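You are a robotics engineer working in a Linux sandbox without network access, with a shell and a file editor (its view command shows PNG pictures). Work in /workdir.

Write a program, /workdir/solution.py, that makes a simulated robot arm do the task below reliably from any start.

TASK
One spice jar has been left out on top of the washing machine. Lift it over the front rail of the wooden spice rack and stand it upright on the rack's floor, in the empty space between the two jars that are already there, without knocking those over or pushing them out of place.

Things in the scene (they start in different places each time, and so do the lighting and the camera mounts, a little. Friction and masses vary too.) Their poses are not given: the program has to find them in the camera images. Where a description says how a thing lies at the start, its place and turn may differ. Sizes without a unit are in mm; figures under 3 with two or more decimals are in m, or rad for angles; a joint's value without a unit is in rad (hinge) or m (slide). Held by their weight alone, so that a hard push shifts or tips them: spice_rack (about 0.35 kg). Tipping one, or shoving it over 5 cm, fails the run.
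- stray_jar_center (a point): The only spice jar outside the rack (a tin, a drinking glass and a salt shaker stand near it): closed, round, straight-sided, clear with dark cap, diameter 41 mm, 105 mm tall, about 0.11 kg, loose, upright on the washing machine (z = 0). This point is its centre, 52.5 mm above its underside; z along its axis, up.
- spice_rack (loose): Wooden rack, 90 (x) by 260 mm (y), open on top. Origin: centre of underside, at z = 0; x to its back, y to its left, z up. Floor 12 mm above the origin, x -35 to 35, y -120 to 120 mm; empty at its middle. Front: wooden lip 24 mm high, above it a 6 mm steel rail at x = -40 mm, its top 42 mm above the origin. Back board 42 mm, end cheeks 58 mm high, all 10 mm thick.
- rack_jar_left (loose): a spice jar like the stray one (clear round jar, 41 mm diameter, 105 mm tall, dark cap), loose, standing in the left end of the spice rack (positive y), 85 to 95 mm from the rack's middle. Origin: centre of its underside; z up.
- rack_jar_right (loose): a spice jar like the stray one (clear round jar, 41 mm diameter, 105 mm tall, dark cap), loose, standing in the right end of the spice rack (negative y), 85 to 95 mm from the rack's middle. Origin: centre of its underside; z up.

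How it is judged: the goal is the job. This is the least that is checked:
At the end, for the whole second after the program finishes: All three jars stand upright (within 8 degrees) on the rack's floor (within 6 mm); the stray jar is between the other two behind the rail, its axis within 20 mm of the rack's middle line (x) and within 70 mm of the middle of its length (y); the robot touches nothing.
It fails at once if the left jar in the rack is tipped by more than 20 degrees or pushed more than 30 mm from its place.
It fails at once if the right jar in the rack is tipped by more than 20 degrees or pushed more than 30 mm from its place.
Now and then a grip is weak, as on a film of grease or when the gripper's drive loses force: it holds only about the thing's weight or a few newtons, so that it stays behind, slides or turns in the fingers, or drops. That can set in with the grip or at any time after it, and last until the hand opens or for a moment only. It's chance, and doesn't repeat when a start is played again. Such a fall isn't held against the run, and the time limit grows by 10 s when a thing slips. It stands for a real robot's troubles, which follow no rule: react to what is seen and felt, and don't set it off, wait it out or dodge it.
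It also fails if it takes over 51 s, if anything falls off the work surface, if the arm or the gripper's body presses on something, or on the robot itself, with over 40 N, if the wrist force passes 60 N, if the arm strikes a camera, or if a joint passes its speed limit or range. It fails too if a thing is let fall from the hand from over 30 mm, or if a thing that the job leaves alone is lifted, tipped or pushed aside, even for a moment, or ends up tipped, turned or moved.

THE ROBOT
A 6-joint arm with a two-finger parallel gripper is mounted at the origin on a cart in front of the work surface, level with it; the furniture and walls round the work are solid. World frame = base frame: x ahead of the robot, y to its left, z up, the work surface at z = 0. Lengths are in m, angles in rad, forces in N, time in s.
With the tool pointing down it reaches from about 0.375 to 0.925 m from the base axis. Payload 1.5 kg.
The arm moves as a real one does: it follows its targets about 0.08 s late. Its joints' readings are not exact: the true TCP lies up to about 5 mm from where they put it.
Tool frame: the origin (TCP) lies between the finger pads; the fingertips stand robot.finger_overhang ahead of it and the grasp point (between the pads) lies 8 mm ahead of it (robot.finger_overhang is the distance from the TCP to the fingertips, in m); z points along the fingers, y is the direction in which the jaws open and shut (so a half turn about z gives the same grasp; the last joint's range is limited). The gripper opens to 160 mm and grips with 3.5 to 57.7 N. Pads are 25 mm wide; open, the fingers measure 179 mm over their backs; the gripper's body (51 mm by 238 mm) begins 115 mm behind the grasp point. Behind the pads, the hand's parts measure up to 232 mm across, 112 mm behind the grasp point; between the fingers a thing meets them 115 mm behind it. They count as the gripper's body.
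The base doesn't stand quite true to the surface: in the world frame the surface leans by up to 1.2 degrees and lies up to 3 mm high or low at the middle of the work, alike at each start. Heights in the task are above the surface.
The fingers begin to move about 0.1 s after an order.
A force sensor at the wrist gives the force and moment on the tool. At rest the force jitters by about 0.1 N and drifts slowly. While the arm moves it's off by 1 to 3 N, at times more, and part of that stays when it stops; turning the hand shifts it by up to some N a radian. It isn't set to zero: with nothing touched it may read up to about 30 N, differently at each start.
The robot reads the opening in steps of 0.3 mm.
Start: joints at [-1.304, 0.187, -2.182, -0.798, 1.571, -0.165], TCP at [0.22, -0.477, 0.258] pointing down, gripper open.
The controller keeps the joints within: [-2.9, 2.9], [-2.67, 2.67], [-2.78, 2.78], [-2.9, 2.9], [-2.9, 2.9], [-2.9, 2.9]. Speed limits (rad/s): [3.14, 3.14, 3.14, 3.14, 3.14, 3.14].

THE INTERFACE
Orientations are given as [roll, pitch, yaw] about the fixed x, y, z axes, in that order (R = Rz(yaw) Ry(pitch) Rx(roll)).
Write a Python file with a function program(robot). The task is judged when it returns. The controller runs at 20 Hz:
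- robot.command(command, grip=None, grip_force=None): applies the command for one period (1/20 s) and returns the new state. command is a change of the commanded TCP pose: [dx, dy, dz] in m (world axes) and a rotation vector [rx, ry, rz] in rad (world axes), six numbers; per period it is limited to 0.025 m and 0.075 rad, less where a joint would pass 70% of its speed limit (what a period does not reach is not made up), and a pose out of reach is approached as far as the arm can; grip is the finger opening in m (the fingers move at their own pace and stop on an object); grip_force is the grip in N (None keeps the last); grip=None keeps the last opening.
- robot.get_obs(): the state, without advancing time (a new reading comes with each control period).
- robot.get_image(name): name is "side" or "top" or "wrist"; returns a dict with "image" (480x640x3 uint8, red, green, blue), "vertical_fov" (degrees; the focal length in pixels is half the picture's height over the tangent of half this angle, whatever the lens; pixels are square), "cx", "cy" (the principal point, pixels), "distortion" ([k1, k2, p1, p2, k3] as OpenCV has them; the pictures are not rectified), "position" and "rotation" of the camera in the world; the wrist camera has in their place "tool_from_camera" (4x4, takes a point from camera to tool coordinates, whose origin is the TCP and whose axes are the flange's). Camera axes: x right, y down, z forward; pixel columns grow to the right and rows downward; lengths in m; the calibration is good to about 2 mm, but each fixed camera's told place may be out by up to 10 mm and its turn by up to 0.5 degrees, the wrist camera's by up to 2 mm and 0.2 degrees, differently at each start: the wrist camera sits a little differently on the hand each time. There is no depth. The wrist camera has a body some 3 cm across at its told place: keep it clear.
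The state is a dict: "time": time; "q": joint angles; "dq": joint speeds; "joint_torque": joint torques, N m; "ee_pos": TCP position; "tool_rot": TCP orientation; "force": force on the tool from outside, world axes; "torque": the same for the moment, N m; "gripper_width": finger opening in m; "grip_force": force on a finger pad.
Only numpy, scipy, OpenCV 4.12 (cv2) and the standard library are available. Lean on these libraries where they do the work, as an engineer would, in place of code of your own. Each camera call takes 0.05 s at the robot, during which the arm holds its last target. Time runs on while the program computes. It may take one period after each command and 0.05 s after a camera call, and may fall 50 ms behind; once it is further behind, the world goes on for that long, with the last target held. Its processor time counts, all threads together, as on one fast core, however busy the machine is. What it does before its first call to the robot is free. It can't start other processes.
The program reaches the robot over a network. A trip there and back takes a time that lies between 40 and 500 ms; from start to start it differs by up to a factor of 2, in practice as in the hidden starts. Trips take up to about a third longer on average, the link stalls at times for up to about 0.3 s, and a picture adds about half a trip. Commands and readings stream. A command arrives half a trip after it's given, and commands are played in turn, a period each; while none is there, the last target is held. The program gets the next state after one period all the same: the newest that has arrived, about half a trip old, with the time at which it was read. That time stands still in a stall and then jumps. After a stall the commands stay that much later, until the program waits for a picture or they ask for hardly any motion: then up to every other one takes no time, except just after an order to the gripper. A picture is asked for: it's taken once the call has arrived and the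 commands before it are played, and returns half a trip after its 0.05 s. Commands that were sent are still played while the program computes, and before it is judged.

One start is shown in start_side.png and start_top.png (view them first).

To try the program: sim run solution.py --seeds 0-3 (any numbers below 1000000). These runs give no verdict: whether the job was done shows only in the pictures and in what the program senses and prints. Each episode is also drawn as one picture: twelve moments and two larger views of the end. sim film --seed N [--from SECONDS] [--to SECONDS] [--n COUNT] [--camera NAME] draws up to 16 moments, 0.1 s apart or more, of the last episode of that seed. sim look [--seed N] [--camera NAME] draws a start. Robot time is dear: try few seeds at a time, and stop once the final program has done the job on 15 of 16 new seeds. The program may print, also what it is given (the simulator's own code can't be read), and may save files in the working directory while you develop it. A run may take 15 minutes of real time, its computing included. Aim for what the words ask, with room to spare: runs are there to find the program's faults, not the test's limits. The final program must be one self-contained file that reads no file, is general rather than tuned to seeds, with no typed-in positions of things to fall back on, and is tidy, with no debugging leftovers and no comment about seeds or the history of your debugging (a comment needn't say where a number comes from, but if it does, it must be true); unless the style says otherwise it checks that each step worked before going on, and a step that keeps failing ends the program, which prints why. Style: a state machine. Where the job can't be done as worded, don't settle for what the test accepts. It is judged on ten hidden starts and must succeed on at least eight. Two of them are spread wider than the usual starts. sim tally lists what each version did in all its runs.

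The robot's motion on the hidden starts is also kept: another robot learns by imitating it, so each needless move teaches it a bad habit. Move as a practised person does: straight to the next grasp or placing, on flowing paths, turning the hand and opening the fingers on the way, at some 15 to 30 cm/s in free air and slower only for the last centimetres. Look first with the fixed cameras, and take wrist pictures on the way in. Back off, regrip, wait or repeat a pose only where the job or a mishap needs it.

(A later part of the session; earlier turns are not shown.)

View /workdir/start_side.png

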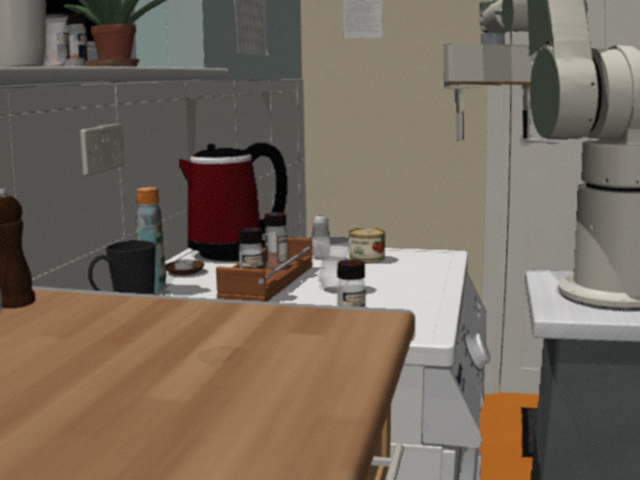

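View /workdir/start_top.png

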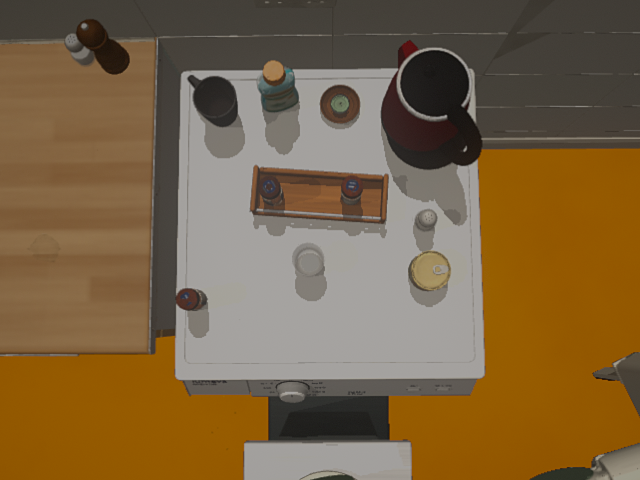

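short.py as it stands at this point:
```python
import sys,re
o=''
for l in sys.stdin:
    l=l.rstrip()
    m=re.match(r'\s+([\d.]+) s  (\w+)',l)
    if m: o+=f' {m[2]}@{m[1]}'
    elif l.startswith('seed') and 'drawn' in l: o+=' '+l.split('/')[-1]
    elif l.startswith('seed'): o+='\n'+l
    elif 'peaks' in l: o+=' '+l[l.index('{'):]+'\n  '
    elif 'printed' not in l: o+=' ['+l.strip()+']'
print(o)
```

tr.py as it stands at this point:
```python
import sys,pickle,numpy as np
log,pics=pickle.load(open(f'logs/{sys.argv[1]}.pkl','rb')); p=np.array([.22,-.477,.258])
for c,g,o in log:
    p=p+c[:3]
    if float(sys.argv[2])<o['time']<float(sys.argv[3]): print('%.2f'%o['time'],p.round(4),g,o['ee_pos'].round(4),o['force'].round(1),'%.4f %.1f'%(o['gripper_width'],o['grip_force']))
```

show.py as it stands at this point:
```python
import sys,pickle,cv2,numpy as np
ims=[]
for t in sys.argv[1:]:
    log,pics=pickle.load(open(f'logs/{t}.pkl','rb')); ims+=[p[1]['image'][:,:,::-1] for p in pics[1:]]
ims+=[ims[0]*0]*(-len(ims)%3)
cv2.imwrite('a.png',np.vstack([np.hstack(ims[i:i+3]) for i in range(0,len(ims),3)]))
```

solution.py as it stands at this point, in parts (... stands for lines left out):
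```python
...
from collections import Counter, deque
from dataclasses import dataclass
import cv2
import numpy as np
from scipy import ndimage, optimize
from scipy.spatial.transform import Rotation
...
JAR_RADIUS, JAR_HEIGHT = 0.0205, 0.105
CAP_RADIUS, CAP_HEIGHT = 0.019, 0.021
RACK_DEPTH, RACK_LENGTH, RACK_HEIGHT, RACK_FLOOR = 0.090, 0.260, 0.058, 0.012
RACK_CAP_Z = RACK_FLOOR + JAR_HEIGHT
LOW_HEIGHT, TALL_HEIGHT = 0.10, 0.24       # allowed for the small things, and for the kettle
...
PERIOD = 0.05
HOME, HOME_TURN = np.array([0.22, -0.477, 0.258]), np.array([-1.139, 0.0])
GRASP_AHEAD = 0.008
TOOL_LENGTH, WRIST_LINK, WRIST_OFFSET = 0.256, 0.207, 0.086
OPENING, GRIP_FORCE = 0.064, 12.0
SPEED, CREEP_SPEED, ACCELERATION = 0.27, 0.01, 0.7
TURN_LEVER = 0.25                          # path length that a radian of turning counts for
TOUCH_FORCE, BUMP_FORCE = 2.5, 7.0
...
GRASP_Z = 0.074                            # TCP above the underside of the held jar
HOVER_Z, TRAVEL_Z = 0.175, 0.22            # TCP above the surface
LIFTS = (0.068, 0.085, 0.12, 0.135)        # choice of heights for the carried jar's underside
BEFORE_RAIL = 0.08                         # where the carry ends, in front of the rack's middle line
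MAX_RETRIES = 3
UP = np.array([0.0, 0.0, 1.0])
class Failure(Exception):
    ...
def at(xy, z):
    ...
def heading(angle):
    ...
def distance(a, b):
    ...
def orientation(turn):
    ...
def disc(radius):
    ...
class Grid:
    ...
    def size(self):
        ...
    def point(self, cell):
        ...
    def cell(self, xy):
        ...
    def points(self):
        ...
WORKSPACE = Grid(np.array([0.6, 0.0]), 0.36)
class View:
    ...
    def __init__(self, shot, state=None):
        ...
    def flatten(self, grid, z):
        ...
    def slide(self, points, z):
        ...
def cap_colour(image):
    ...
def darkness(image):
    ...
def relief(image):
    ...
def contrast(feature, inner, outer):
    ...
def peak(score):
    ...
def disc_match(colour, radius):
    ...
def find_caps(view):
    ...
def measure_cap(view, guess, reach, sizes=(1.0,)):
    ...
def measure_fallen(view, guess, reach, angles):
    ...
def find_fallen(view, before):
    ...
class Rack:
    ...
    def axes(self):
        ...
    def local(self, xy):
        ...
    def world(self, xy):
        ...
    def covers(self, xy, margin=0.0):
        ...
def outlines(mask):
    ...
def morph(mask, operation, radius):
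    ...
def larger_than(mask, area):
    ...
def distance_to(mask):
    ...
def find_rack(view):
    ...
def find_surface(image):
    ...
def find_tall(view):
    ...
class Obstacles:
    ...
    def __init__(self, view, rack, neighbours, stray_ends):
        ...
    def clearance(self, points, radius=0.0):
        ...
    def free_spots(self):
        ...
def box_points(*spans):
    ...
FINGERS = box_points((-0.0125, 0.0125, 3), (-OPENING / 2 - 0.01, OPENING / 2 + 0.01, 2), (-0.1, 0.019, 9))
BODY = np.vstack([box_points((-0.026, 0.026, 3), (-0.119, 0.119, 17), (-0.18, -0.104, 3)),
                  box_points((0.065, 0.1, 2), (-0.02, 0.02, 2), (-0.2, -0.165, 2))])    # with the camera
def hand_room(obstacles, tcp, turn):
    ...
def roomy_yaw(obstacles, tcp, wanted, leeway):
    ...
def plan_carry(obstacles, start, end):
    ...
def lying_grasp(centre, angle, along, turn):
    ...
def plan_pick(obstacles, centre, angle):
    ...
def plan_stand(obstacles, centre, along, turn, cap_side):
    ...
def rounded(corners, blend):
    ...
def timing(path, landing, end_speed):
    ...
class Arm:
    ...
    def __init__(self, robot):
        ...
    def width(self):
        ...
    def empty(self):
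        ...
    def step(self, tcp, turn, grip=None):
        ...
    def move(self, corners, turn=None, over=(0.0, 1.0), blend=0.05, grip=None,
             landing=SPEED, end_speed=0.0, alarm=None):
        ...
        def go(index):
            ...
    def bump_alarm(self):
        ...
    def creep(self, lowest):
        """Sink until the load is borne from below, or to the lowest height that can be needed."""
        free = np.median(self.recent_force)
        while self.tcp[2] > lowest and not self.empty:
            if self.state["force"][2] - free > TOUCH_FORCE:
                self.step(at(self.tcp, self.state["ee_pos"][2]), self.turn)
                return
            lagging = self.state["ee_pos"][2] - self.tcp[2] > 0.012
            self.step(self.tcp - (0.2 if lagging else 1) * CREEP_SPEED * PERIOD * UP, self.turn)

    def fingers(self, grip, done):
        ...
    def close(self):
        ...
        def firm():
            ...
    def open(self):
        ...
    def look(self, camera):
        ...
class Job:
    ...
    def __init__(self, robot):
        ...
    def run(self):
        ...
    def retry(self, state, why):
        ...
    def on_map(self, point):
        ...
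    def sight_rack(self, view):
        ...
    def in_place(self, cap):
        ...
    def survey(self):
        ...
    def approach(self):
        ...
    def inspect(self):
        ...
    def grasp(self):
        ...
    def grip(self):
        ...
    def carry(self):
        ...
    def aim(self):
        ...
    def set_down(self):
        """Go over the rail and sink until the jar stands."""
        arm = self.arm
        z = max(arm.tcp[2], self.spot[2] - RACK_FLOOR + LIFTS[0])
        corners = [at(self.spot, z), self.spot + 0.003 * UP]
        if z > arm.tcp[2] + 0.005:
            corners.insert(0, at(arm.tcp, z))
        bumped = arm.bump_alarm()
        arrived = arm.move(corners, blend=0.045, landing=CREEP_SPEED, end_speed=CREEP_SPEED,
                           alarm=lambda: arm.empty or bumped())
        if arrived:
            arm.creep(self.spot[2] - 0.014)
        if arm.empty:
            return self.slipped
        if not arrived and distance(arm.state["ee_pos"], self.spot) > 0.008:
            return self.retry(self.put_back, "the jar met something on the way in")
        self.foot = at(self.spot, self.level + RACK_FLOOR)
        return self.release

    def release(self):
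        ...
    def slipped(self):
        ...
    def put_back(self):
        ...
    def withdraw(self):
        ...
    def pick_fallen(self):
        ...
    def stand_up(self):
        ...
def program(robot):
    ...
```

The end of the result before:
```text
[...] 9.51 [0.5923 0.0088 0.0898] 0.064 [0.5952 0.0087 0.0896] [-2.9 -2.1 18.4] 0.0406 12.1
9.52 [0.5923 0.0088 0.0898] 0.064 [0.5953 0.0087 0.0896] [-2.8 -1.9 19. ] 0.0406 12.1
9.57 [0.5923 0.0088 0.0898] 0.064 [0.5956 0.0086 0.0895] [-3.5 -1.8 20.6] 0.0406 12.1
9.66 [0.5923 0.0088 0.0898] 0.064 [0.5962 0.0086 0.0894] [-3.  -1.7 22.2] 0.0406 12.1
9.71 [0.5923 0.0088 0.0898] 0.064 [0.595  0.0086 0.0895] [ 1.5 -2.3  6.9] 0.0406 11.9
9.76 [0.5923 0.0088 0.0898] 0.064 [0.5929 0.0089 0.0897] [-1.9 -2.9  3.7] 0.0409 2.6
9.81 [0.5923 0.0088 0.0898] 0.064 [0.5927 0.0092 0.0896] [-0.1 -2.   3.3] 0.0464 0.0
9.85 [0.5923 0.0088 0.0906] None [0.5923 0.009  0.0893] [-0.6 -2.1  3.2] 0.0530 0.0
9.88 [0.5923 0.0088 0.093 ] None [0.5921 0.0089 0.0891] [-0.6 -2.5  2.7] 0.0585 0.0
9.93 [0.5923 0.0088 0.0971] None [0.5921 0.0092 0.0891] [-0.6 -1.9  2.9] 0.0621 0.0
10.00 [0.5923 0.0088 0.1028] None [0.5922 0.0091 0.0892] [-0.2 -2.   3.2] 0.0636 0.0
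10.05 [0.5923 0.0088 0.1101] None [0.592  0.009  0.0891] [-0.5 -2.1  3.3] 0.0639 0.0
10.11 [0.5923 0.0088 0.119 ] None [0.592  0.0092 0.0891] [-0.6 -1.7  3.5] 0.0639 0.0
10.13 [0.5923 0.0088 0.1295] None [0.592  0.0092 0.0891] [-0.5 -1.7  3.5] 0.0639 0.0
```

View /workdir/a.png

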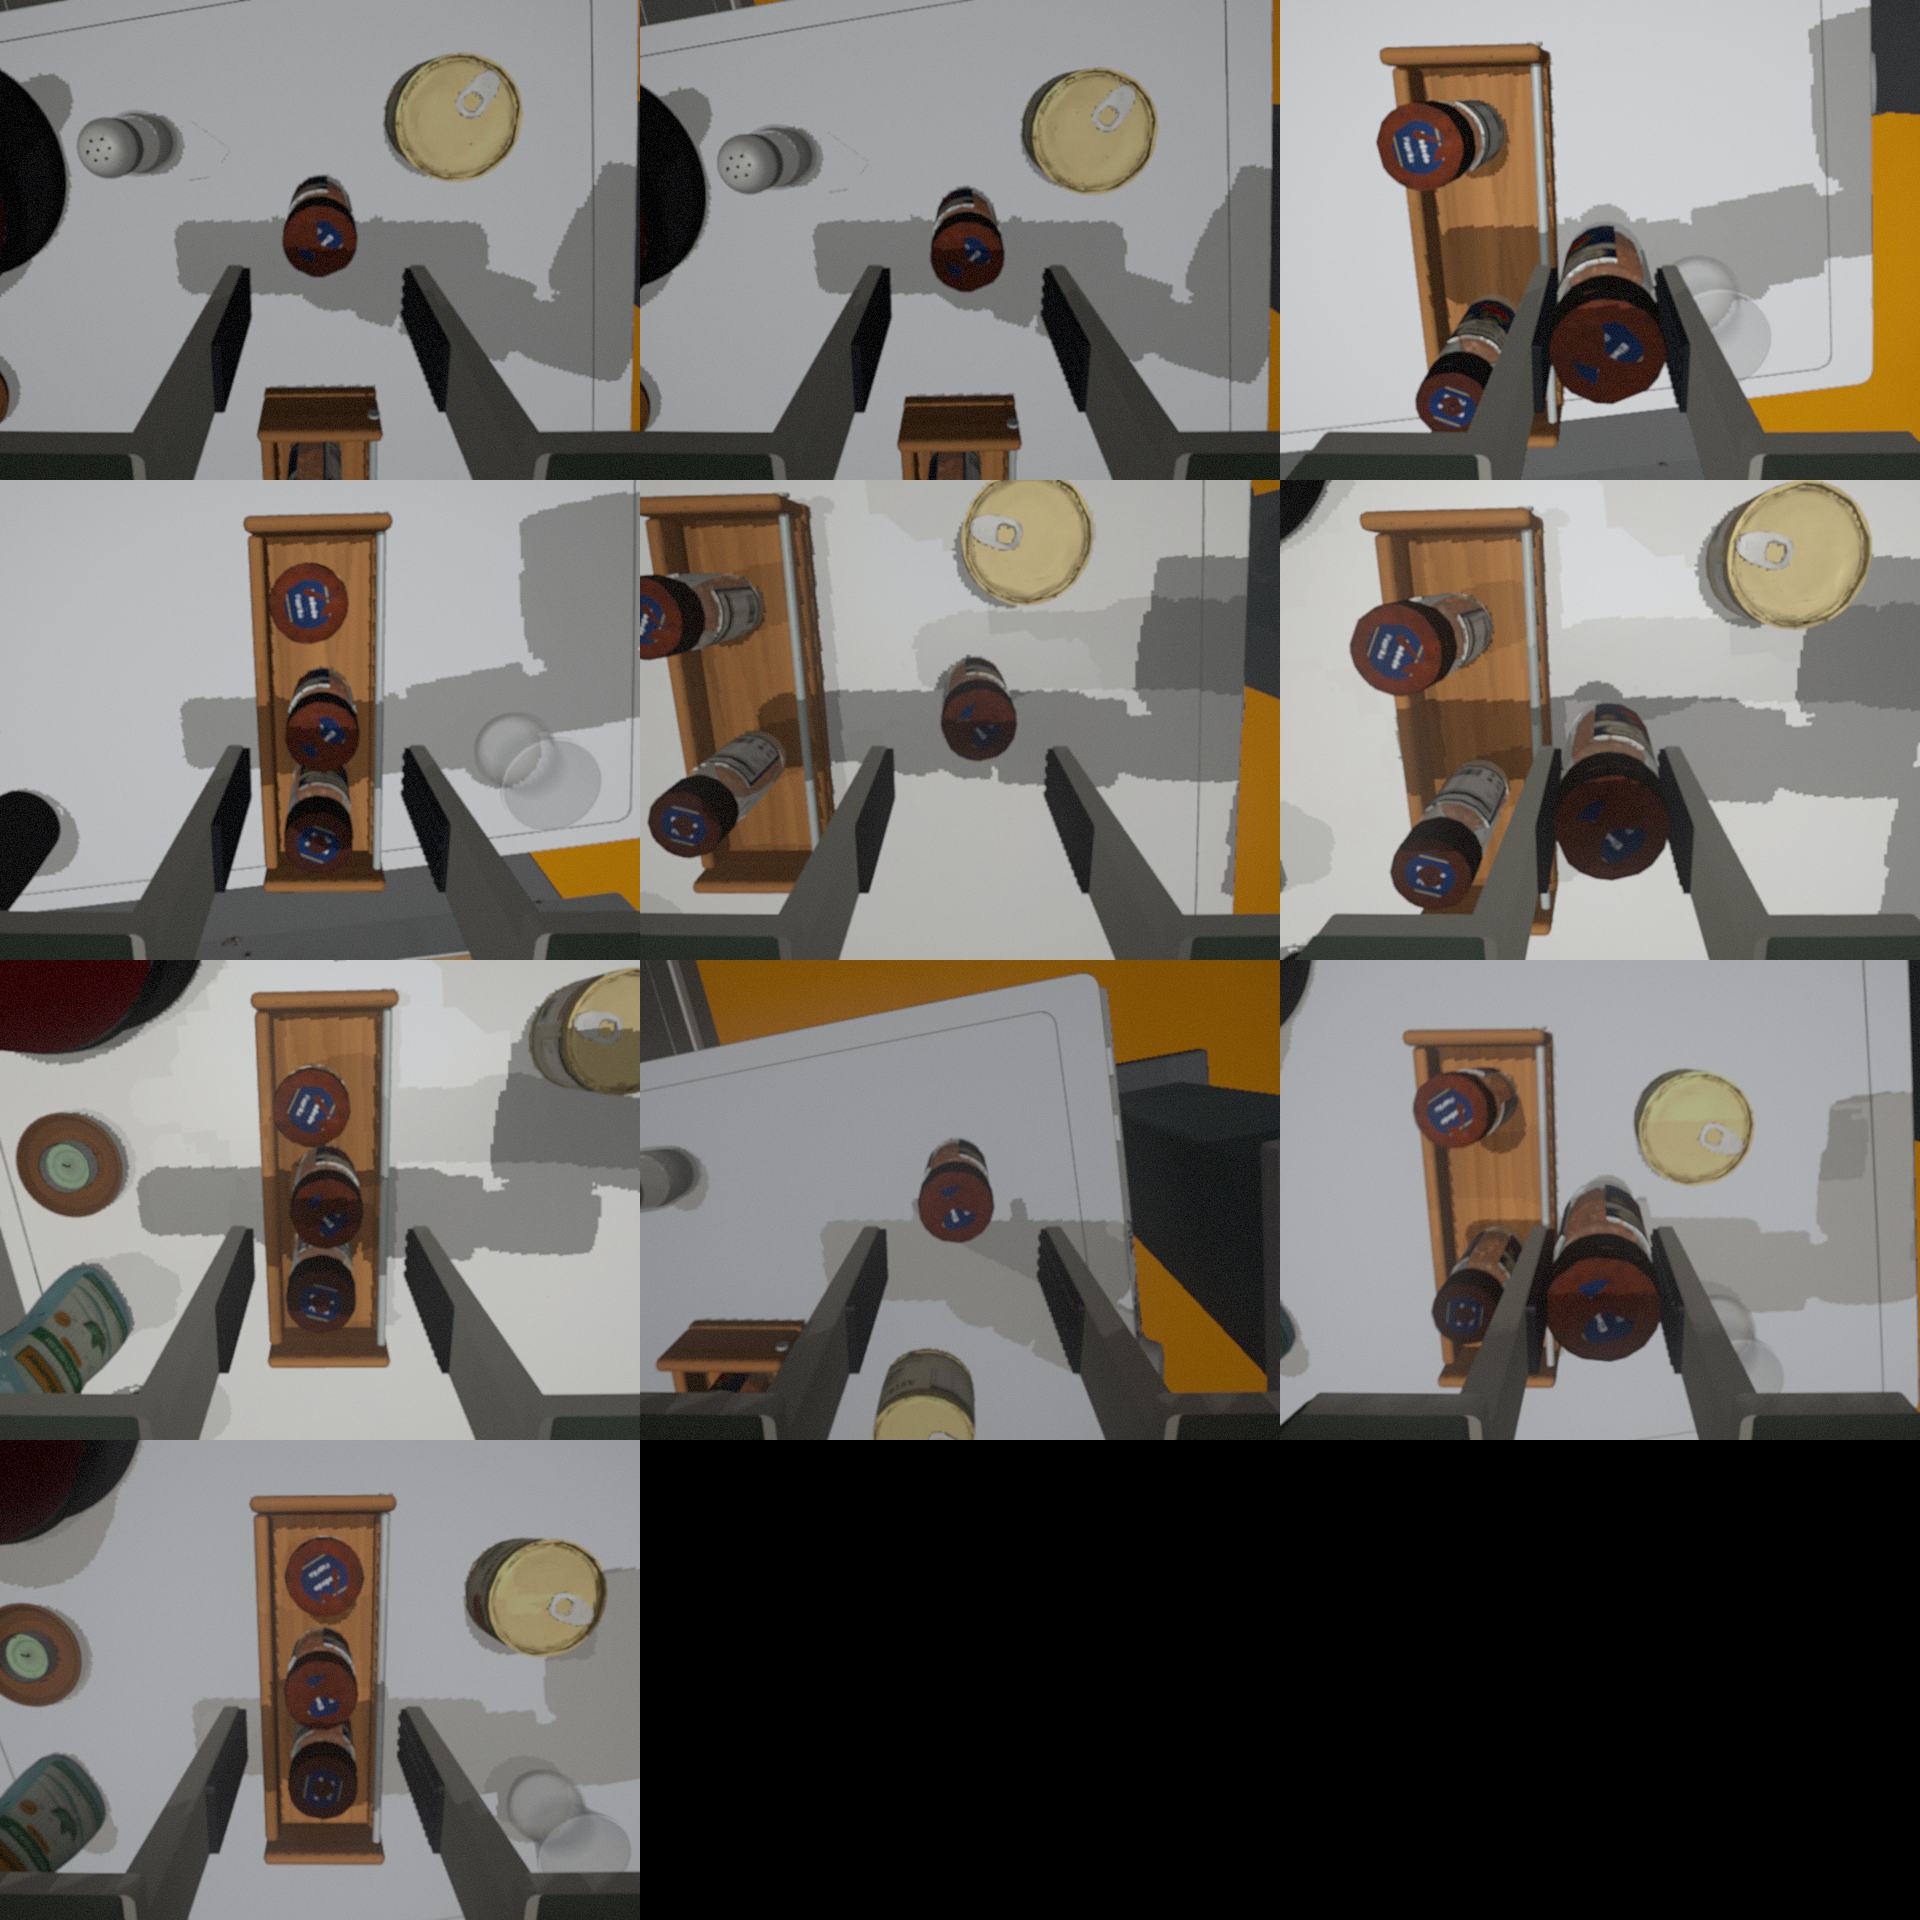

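```bash
cd /workdir; python3 - <<'E'
s=open('solution.py').read()
s=s.replace("self.spot + 0.003 * UP]","self.spot + 0.001 * UP]")
s=s.replace('''            lagging = self.state["ee_pos"][2] - self.tcp[2] > 0.012
            self.step(self.tcp - (0.2 if lagging else 1) * CREEP_SPEED * PERIOD * UP, self.turn)
''','''            self.step(self.tcp - CREEP_SPEED * PERIOD * UP, self.turn)
''')
open('solution.py','w').write(s)
E
(cat solution.py tail.py drop.py; echo "WHEN=lambda r:int(r.integers(6,20)); HOLD=5") > dev.py; sim run dev.py --seeds 16-21 | python3 short.py
```

```text

seed 16: ran (16.37 s, 2.08 s of it while the program computed) {'wrist_N': 5.17, 'joint_speed': 0.34}
   survey@0.0 approach@0.2 inspect@3.4 grasp@3.7 grip@4.6 carry@5.0 [DROP 14] aim@6.0 [the jar has turned in the fingers] put_back@6.3 slipped@6.4 [the jar slipped from the hand] approach@6.4 inspect@8.1 [the jar does not stand where it was expected] withdraw@8.5 survey@11.9 [the stray jar is not to be seen] survey@12.3 [the stray jar is not to be seen] survey@13.1 [the stray jar is not to be seen] survey@13.8 [Stopped: the stray jar is not to be seen.] [LOG 86515]
seed 17: stopped at 50.23 s: the force at the wrist passed 60 N (50.23 s, 1.18 s of it while the program computed) {'wrist_N': 60.37, 'joint_speed': 0.7}
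   survey@0.0 approach@0.3 inspect@2.8 grasp@3.3 grip@4.2 carry@4.7 [DROP 11] aim@5.8 slipped@6.3 [the jar slipped from the hand] approach@6.3 inspect@8.1 [the jar does not stand where it was expected] withdraw@8.5 survey@11.7 pick_fallen@12.1 stand_up@17.6 [the jar was laid down afresh for a leaning grasp] pick_fallen@23.9 stand_up@30.2 approach@39.5 inspect@41.1 [the jar does not stand where it was expected] withdraw@41.6 survey@44.9 approach@45.3 inspect@48.6 grasp@49.2 [LOG 07679]
seed 18: ran (16.78 s, 2.07 s of it while the program computed) {'wrist_N': 4.34, 'joint_speed': 0.38}
   survey@0.0 approach@0.3 inspect@2.8 grasp@3.5 grip@4.4 carry@4.9 [DROP 14] slipped@6.4 [the jar slipped from the hand] approach@6.4 inspect@8.0 [the jar does not stand where it was expected] withdraw@8.5 survey@11.7 [the stray jar is not to be seen] survey@12.2 [the stray jar is not to be seen] survey@13.1 [the stray jar is not to be seen] survey@14.0 [Stopped: the stray jar is not to be seen.] [LOG 93142]
seed 19: ran (35.11 s, 0.92 s of it while the program computed) {'wrist_N': 13.81, 'joint_speed': 0.7}
   survey@0.0 approach@0.3 inspect@2.7 grasp@3.2 grip@4.2 carry@4.7 [DROP 11] slipped@6.1 [the jar slipped from the hand] approach@6.1 inspect@6.8 [the jar does not stand where it was expected] withdraw@7.2 survey@9.8 pick_fallen@10.2 stand_up@15.8 approach@22.7 inspect@25.9 grasp@26.5 grip@27.4 carry@27.9 aim@30.0 set_down@30.5 release@32.0 inspect@33.2 [END local [4.1 2.9] z 119 gap 3 nb [-79.  84.] level 4.7] [The jar stands in the rack.] [LOG 55779]
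seed 20: ran (14.37 s, 0.78 s of it while the program computed) {'wrist_N': 4.71, 'joint_speed': 0.34}
   survey@0.0 approach@0.2 inspect@3.5 grasp@4.0 grip@4.9 carry@5.3 [DROP 15] aim@6.4 slipped@6.7 [the jar slipped from the hand] approach@6.7 inspect@8.4 [the jar does not stand where it was expected] withdraw@8.7 survey@12.1 pick_fallen@12.4 [Stopped: the jar has fallen where the hand has no room to grasp it.] [LOG 34673]
seed 21: stopped at 6.26 s: the force at the wrist passed 60 N (6.26 s, 0.23 s of it while the program computed) {'wrist_N': 64.29, 'joint_speed': 0.68}
   survey@0.0 approach@0.2 inspect@2.5 grasp@2.8 grip@3.6 carry@4.1 slipped@4.8 [the jar slipped from the hand] approach@4.8 [DROP 19] inspect@5.2 grasp@5.5 [LOG 51244] film_40_16.png film_40_17.png film_40_18.png film_40_19.png film_40_20.png film_40_21.png [6 run]
```

```bash
cd /workdir; python3 tr.py 51244 4.4 7; python3 - <<'E'
import pickle,cv2,numpy as np
ims=[]
for t,idx in [('51244',[1,2]),('86515',[2,4]),('93142',[2,3]),('34673',[2,4]),('07679',[4,5,6,7,8,9]),('55779',[4,5])]:
    log,pics=pickle.load(open(f'logs/{t}.pkl','rb'))
    for i in idx:
        im=pics[i][1]['image'][:,:,::-1].copy()
        if pics[i][0]=='top': im=im[40:400,100:580]
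        im=cv2.resize(im,(480,360),interpolation=cv2.INTER_AREA); cv2.putText(im,f'{t} {i}',(5,20),0,.7,(0,255,0),2); ims.append(im)
cv2.imwrite('a.png',np.vstack([np.hstack(ims[i:i+4]) for i in range(0,16,4)]))
E
```

View /workdir/a.png

View /workdir/pics/film_40_17.png

```text
4.41 [ 0.4645 -0.1934  0.1214] None [ 0.4634 -0.1931  0.0818] [-3.7  2.8 -2.1] 0.0406 4.1
4.47 [ 0.4645 -0.1934  0.134 ] None [ 0.4629 -0.1927  0.0859] [-3.6  2.6 -2.6] 0.0406 4.1
4.52 [ 0.4645 -0.1928  0.1471] None [ 0.4628 -0.1926  0.0918] [-3.1  3.1 -1.6] 0.0406 4.1
4.58 [ 0.4648 -0.1906  0.1587] None [ 0.4623 -0.1923  0.1006] [-3.8  3.5 -1.8] 0.0406 4.1
4.62 [ 0.4652 -0.1873  0.1685] None [ 0.4618 -0.192   0.1098] [-3.9  4.1 -2.4] 0.0406 4.1
4.66 [ 0.4657 -0.1828  0.1768] None [ 0.4617 -0.1919  0.1171] [-4.7  4.5 -2.7] 0.0400 4.2
4.72 [ 0.4664 -0.1771  0.1837] None [ 0.4619 -0.1919  0.1339] [-4.2  3.2 -1.9] 0.0251 0.0
4.78 [ 0.4668 -0.1739  0.1867] None [ 0.4629 -0.1916  0.1479] [-4.2  1.7  1.1] 0.0091 0.0
4.81 [ 0.4669 -0.1728  0.1875] None [ 0.4638 -0.1907  0.1569] [-3.1  1.4  1.6] 0.0045 0.0
4.87 [ 0.4668 -0.1735  0.1873] 0.064 [ 0.465  -0.1875  0.1702] [-3.6  2.3  1.5] 0.0012 0.0
4.92 [ 0.4666 -0.1754  0.1868] 0.064 [ 0.4655 -0.183   0.1788] [-4.6  3.3  1.4] 0.0006 0.0
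4.97 [ 0.4662 -0.1786  0.1858] 0.064 [ 0.4661 -0.1776  0.1855] [-3.6  4.2  1. ] 0.0006 0.0
5.03 [ 0.4657 -0.1831  0.1844] 0.043 [ 0.4672 -0.1734  0.1902] [-3.2  4.8  2.4] 0.0006 0.0
5.07 [ 0.4651 -0.1876  0.183 ] 0.064 [ 0.4671 -0.1723  0.1905] [-3.3  4.3  1.2] 0.0006 0.0
5.10 [ 0.4648 -0.1909  0.1821] 0.064 [ 0.4666 -0.1722  0.1894] [-3.2  4.3  0.2] 0.0006 0.0
5.17 [ 0.4645 -0.1928  0.1815] 0.064 [ 0.4655 -0.1735  0.1865] [-3.7  4.6 -0.4] 0.0088 0.0
5.22 [ 0.4645 -0.1934  0.1813] 0.064 [ 0.4646 -0.1774  0.184 ] [-4.1  3.8 -0.9] 0.0194 0.0
5.58 [ 0.4644 -0.1935  0.1805] 0.0 [ 0.4634 -0.1937  0.1797] [-3.8  3.4 -0.5] 0.0639 0.0
5.63 [ 0.464  -0.1935  0.1781] None [ 0.4635 -0.1937  0.1799] [-3.8  3.4 -0.7] 0.0639 0.0
5.67 [ 0.4635 -0.1935  0.1741] None [ 0.4637 -0.1937  0.1802] [-3.7  3.8 -0.6] 0.0639 0.0
5.70 [ 0.4629 -0.1935  0.1685] None [ 0.4637 -0.1938  0.1803] [-4.1  3.4 -0.6] 0.0639 0.0
5.78 [ 0.4622 -0.1935  0.1613] None [ 0.4643 -0.1939  0.1806] [-3.6  3.1 -0.9] 0.0636 0.0
5.83 [ 0.4615 -0.1935  0.1524] None [ 0.4655 -0.1946  0.1807] [-2.9  2.5  0.9] 0.0585 0.0
5.88 [ 0.4611 -0.1935  0.1419] None [ 0.466  -0.195   0.1788] [-2.9  2.4  1.3] 0.0515 0.0
5.93 [ 0.4609 -0.1935  0.1304] None [ 0.4651 -0.1944  0.1728] [-4.1  2.8 -0.5] 0.0403 0.0
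5.97 [ 0.4609 -0.1935  0.1201] None [ 0.4641 -0.1939  0.1675] [-5.1  2.9 -0.4] 0.0321 0.0
6.03 [ 0.4609 -0.1935  0.1114] None [ 0.4642 -0.1938  0.1592] [-4.   3.1  0.7] 0.0203 0.0
6.08 [ 0.4609 -0.1935  0.1042] None [ 0.4639 -0.1941  0.1515] [-4.6  3.1  1.2] 0.0118 0.0
6.13 [ 0.4609 -0.1935  0.0983] None [ 0.4634 -0.1939  0.1385] [-4.5  3.9  1.2] 0.0036 0.0
6.17 [ 0.4609 -0.1935  0.0934] None [ 0.4625 -0.1936  0.1282] [-5.   4.  -1.1] 0.0015 0.0
```

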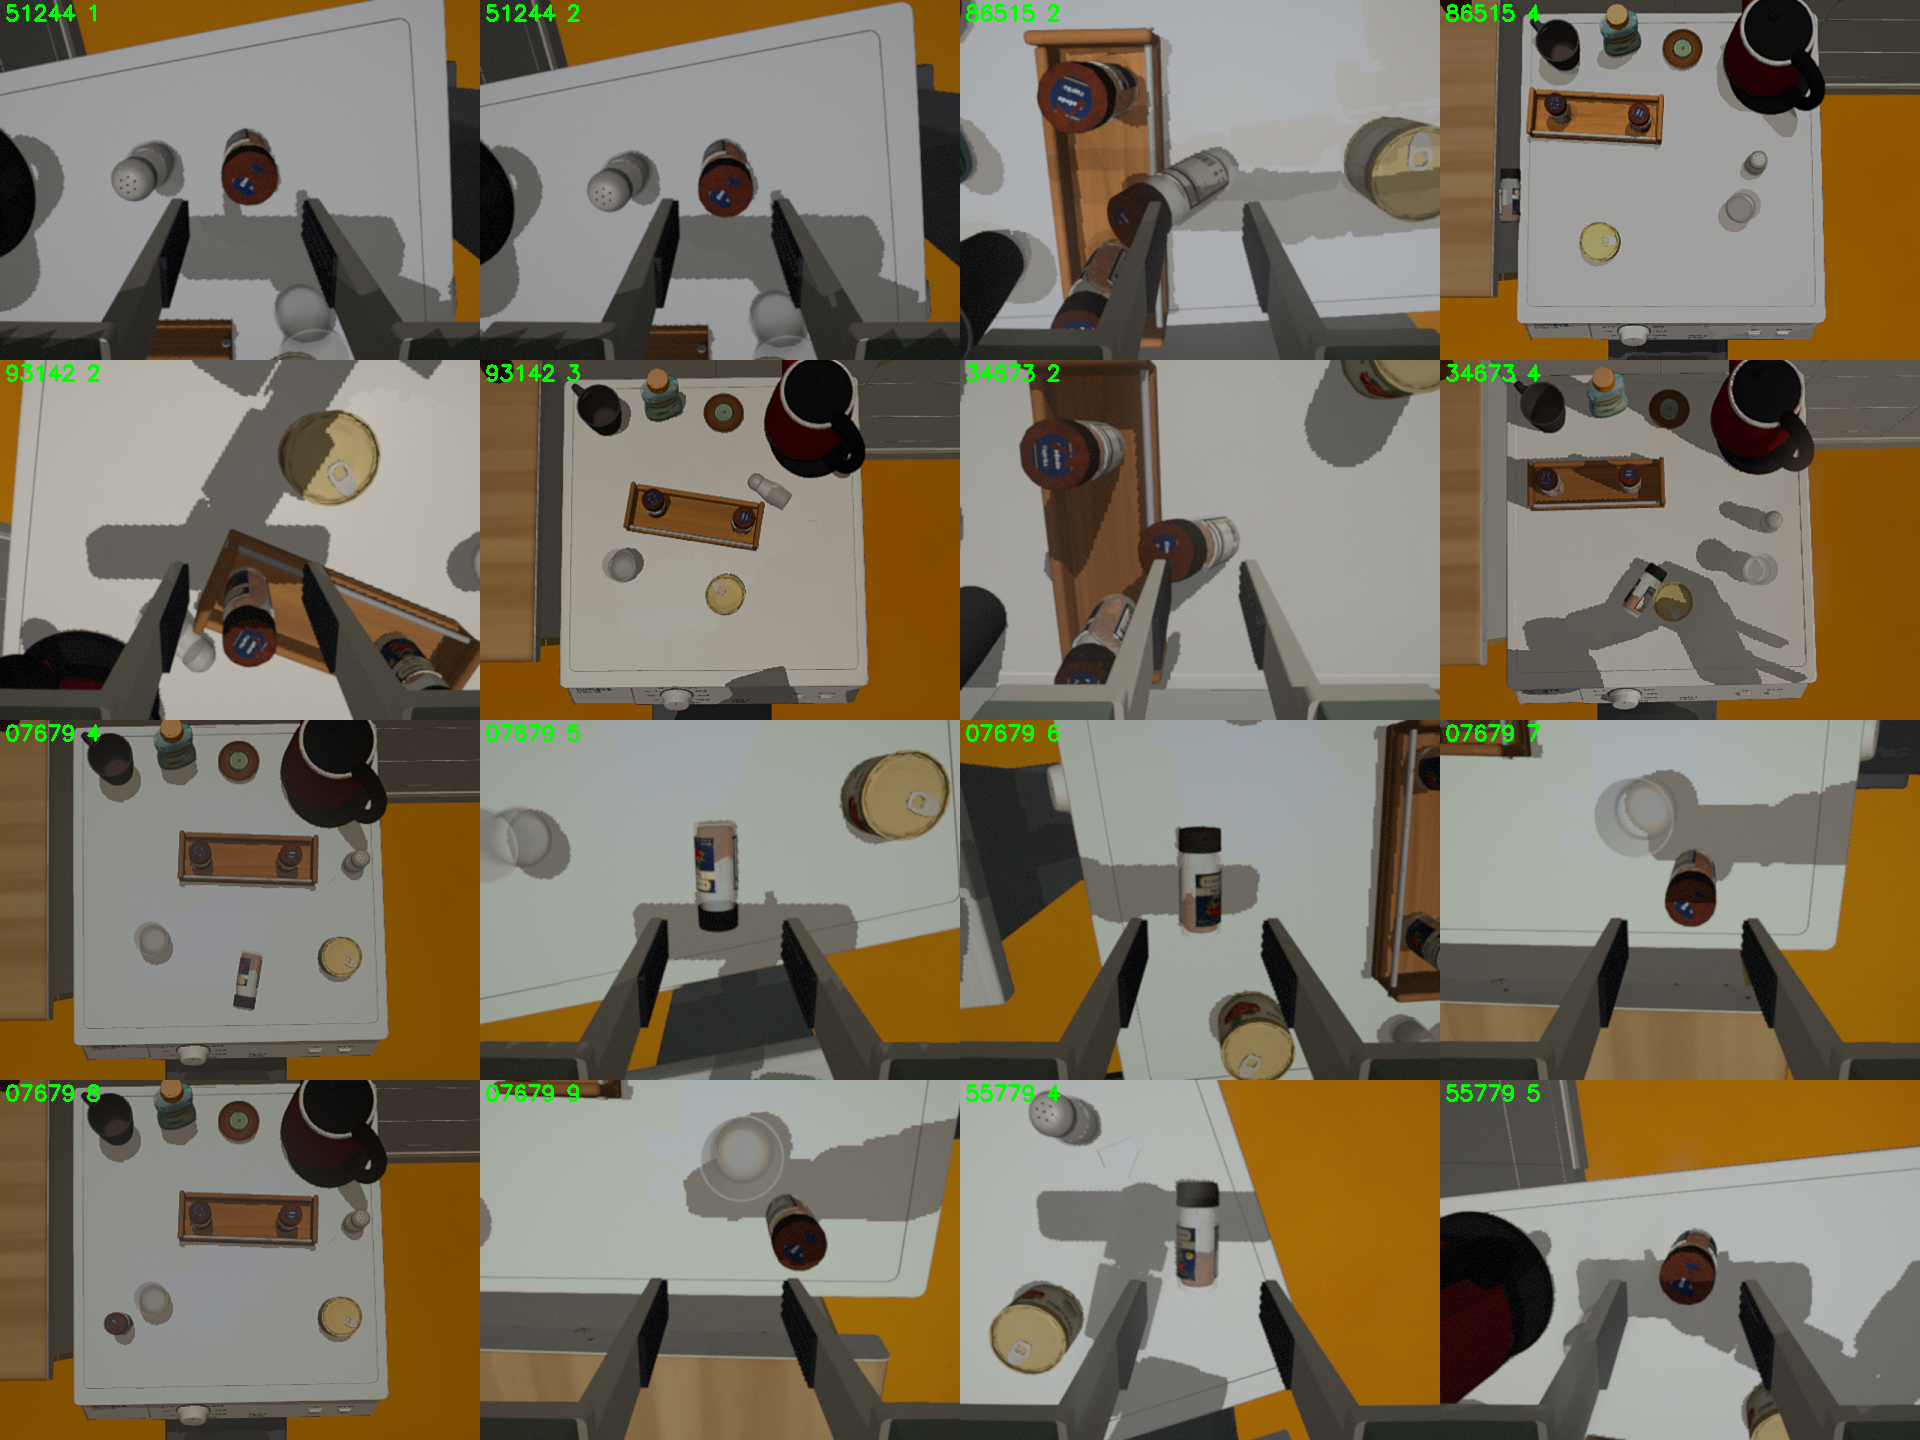

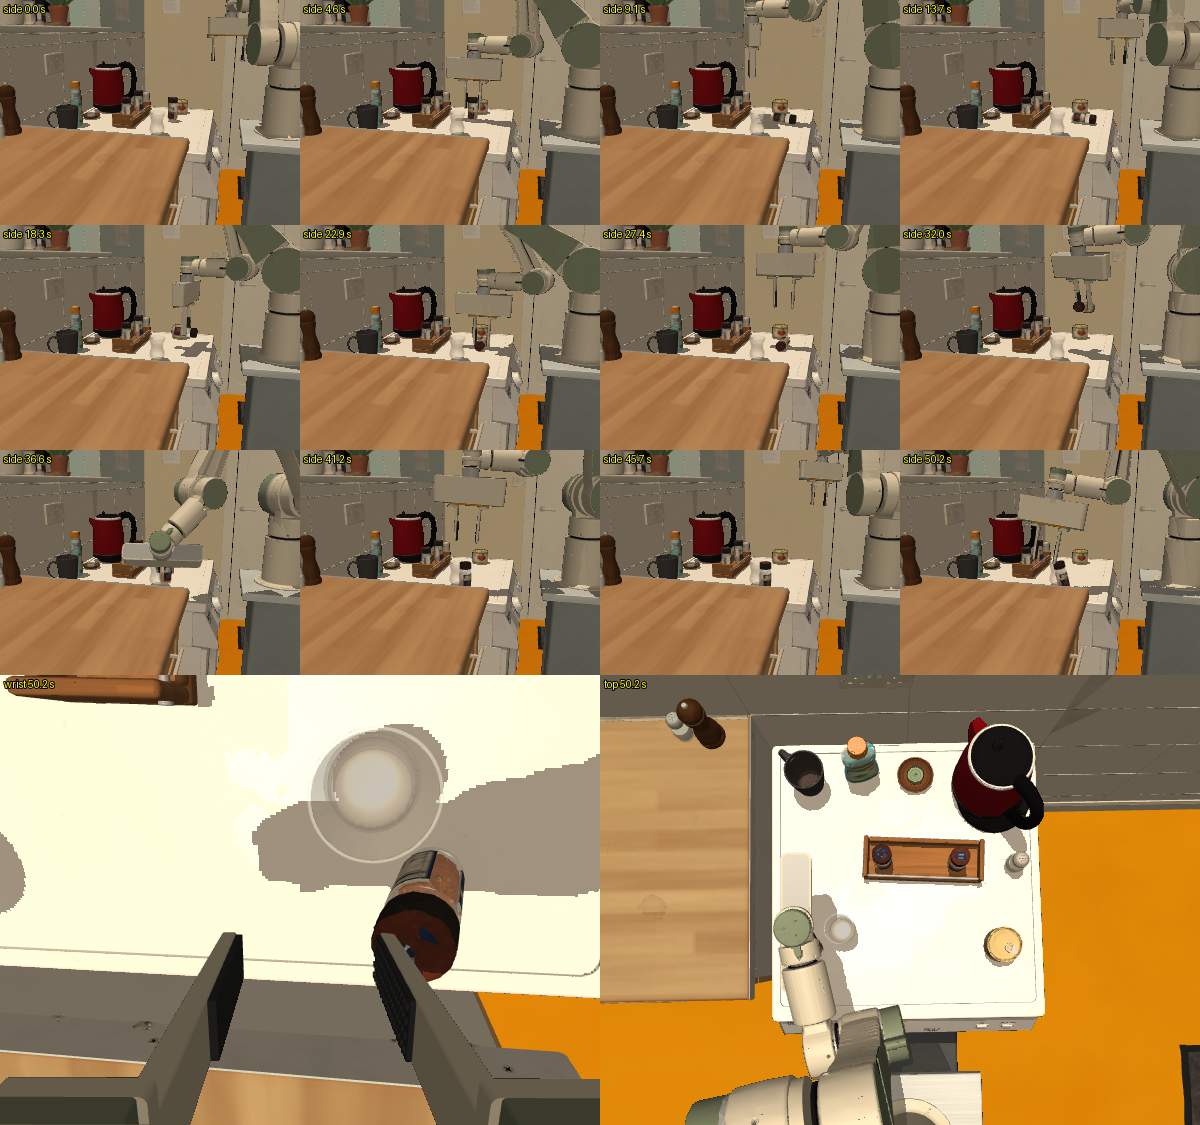

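```bash
cd /workdir; python3 - <<'E'
import pickle,numpy as np
np.set_printoptions(suppress=True,linewidth=170)
for t in ('07679','55779'):
    log,pics=pickle.load(open(f'logs/{t}.pkl','rb'))
    for c,g,o in log:
        if np.abs(o['dq']).max()>1.9: print(t,round(o['time'],2),o['ee_pos'].round(2),o['tool_rot'].round(2),o['q'].round(2),o['dq'].round(1))
    print([(n,round(o['time'],1),o['tool_rot'].round(3)) for n,_,o in pics])
E
python3 tr.py 51244 3.9 4.4
```

```text
07679 34.12 [0.42 0.15 0.22] [ 3.13 -0.71 -0.8 ] [ 0.52  0.5  -2.65 -1.77  0.88  1.25] [ 0.4 -0.5  0.5  1.9 -0.7  1.6]
07679 34.17 [0.42 0.16 0.22] [ 3.13 -0.73 -0.84] [ 0.54  0.47 -2.62 -1.67  0.85  1.33] [ 0.4 -0.5  0.6  2.1 -0.7  1.6]
07679 34.23 [0.42 0.16 0.22] [ 3.13 -0.76 -0.89] [ 0.56  0.45 -2.59 -1.56  0.82  1.41] [ 0.4 -0.5  0.6  2.2 -0.6  1.6]
07679 34.27 [0.42 0.16 0.22] [ 3.13 -0.78 -0.93] [ 0.58  0.42 -2.56 -1.45  0.79  1.49] [ 0.3 -0.5  0.6  2.2 -0.5  1.6]
07679 34.3 [0.42 0.16 0.22] [ 3.13 -0.79 -0.95] [ 0.58  0.41 -2.54 -1.4   0.78  1.53] [ 0.3 -0.5  0.7  2.2 -0.4  1.5]
07679 34.38 [0.42 0.17 0.22] [ 3.13 -0.82 -1.01] [ 0.6   0.38 -2.49 -1.24  0.75  1.65] [ 0.2 -0.4  0.7  2.2 -0.3  1.5]
07679 34.42 [0.42 0.17 0.22] [ 3.13 -0.84 -1.04] [ 0.61  0.36 -2.46 -1.14  0.74  1.71] [ 0.2 -0.3  0.8  2.2 -0.3  1.5]
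07679 34.48 [0.42 0.17 0.22] [ 3.13 -0.86 -1.08] [ 0.62  0.35 -2.42 -1.02  0.73  1.79] [ 0.2 -0.2  0.8  2.2 -0.2  1.5]
07679 34.52 [0.42 0.17 0.22] [ 3.13 -0.88 -1.12] [ 0.63  0.34 -2.37 -0.91  0.72  1.87] [ 0.2 -0.1  0.9  2.2 -0.1  1.5]
07679 34.57 [0.42 0.18 0.22] [ 3.12 -0.89 -1.15] [ 0.64  0.34 -2.34 -0.81  0.71  1.93] [ 0.2 -0.1  0.9  2.2 -0.1  1.5]
07679 34.61 [0.42 0.18 0.22] [ 3.12 -0.91 -1.18] [ 0.65  0.33 -2.3  -0.72  0.71  1.99] [ 0.1  0.   1.   2.2 -0.1  1.5]
07679 34.64 [0.42 0.18 0.22] [ 3.12 -0.92 -1.2 ] [ 0.65  0.34 -2.26 -0.65  0.71  2.04] [ 0.1  0.1  1.   2.2 -0.   1.5]
07679 34.72 [0.42 0.19 0.22] [ 3.12 -0.95 -1.26] [ 0.66  0.35 -2.18 -0.49  0.71  2.15] [0.1 0.3 1.2 2.2 0.1 1.5]
07679 34.73 [0.42 0.19 0.22] [ 3.12 -0.96 -1.27] [ 0.66  0.36 -2.16 -0.45  0.71  2.17] [0.1 0.3 1.2 2.2 0.1 1.5]
[('top', 0.3, array([-3.14 ,  0.011, -1.139])), ('wrist', 3.3, array([-3.14 ,  0.   , -1.622])), ('wrist', 6.3, array([ 3.141,  0.   , -1.624])), ('wrist', 8.5, array([-3.141,  0.001, -2.786])), ('top', 12.1, array([-3.141, -0.   , -1.139])), ('wrist', 15.6, array([ 3.141, -0.001, -0.21 ])), ('wrist', 27.6, array([-3.139, -0.   ,  1.478])), ('wrist', 41.6, array([-3.081,  0.085, -1.573])), ('top', 45.3, array([-3.083,  0.088, -1.087])), ('wrist', 49.2, array([-3.084,  0.087, -1.574]))]
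55779 18.6 [ 0.51 -0.24  0.19] [ 3.14 -0.96  0.7 ] [-0.99  0.55 -2.36 -1.18  2.52 -1.77] [-0.2  0.   0.6  1.9  0.7 -1.5]
55779 18.65 [ 0.51 -0.24  0.19] [-3.14 -1.    0.73] [-0.99  0.55 -2.33 -1.08  2.55 -1.85] [-0.1  0.   0.6  2.   0.5 -1.5]
55779 23.56 [ 0.52 -0.24  0.17] [ 3.13 -1.1   0.76] [-1.01  0.62 -2.28 -0.97  2.64 -1.97] [ 0.   0.3 -0.6 -2.  -0.   1.2]
55779 23.6 [ 0.52 -0.24  0.17] [ 3.13 -1.09  0.74] [-1.01  0.63 -2.3  -1.06  2.64 -1.92] [ 0.   0.4 -0.6 -2.1 -0.1  1.2]
55779 23.64 [ 0.52 -0.24  0.17] [ 3.13 -1.08  0.71] [-1.01  0.65 -2.33 -1.15  2.63 -1.87] [ 0.   0.5 -0.6 -2.2 -0.1  1.3]
55779 23.71 [ 0.52 -0.24  0.17] [ 3.14 -1.06  0.67] [-1.01  0.69 -2.37 -1.3   2.63 -1.78] [ 0.   0.6 -0.5 -2.2 -0.1  1.3]
55779 23.75 [ 0.52 -0.24  0.17] [ 3.14 -1.05  0.64] [-1.01  0.71 -2.39 -1.39  2.62 -1.73] [ 0.1  0.6 -0.4 -2.2 -0.2  1.3]
55779 23.8 [ 0.52 -0.24  0.17] [ 3.14 -1.04  0.61] [-1.    0.74 -2.4  -1.5   2.61 -1.66] [ 0.1  0.7 -0.4 -2.2 -0.2  1.4]
55779 23.86 [ 0.52 -0.24  0.17] [-3.14 -1.02  0.57] [-1.    0.78 -2.42 -1.63  2.59 -1.58] [ 0.1  0.7 -0.3 -2.2 -0.3  1.4]
55779 23.91 [ 0.52 -0.24  0.17] [-3.14 -1.01  0.54] [-0.99  0.82 -2.44 -1.74  2.58 -1.51] [ 0.1  0.7 -0.3 -2.2 -0.4  1.5]
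55779 23.96 [ 0.52 -0.24  0.17] [-3.13 -0.99  0.5 ] [-0.99  0.85 -2.45 -1.85  2.56 -1.43] [ 0.1  0.7 -0.2 -2.2 -0.5  1.6]
55779 24.01 [ 0.52 -0.24  0.17] [-3.13 -0.97  0.45] [-0.98  0.89 -2.46 -1.96  2.53 -1.35] [ 0.2  0.7 -0.2 -2.2 -0.6  1.7]
55779 24.04 [ 0.52 -0.24  0.17] [-3.13 -0.96  0.42] [-0.98  0.91 -2.47 -2.03  2.51 -1.29] [ 0.2  0.7 -0.2 -2.1 -0.6  1.7]
[('top', 0.3, array([-3.14 ,  0.011, -1.139])), ('wrist', 3.2, array([-3.14 , -0.001, -1.743])), ('wrist', 7.2, array([-3.141, -0.   , -1.744])), ('top', 10.2, array([-3.141,  0.   , -1.138])), ('wrist', 13.3, array([ 3.141,  0.   , -0.349])), ('wrist', 26.5, array([-3.041, -0.048, -1.682])), ('wrist', 30.5, array([-3.042, -0.051, -1.683])), ('wrist', 33.7, array([-3.043, -0.051, -1.683]))]
3.91 [ 0.4645 -0.1934  0.0803] 0.0 [ 0.4639 -0.1937  0.0793] [-3.9  3.  -1.3] 0.0633 0.0
3.97 [ 0.4645 -0.1934  0.0803] 0.0 [ 0.4645 -0.1939  0.0799] [-3.5  3.3  0. ] 0.0558 0.0
4.03 [ 0.4645 -0.1934  0.0803] 0.0 [ 0.4644 -0.194   0.08  ] [-4.   3.  -0.4] 0.0451 0.0
4.07 [ 0.4645 -0.1934  0.0803] 0.0 [ 0.4644 -0.1939  0.0801] [-3.7  3.1 -0.7] 0.0406 12.0
4.12 [ 0.4645 -0.1934  0.0811] None [ 0.4643 -0.1938  0.0801] [-3.8  3.3 -0.3] 0.0406 12.0
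4.17 [ 0.4645 -0.1934  0.0836] None [ 0.4642 -0.1939  0.0801] [-3.8  3.  -0.5] 0.0406 12.0
4.21 [ 0.4645 -0.1934  0.0878] None [ 0.4643 -0.1939  0.0801] [-3.6  2.9 -0.6] 0.0406 12.0
4.27 [ 0.4645 -0.1934  0.0937] None [ 0.4642 -0.1938  0.0801] [-3.8  3.2 -0.2] 0.0406 5.4
4.32 [ 0.4645 -0.1934  0.1013] None [ 0.4642 -0.1937  0.0801] [-3.9  3.3 -0.7] 0.0406 4.3
4.37 [ 0.4645 -0.1934  0.1105] None [ 0.4639 -0.1934  0.0805] [-3.1  3.4 -1.4] 0.0406 4.2
```

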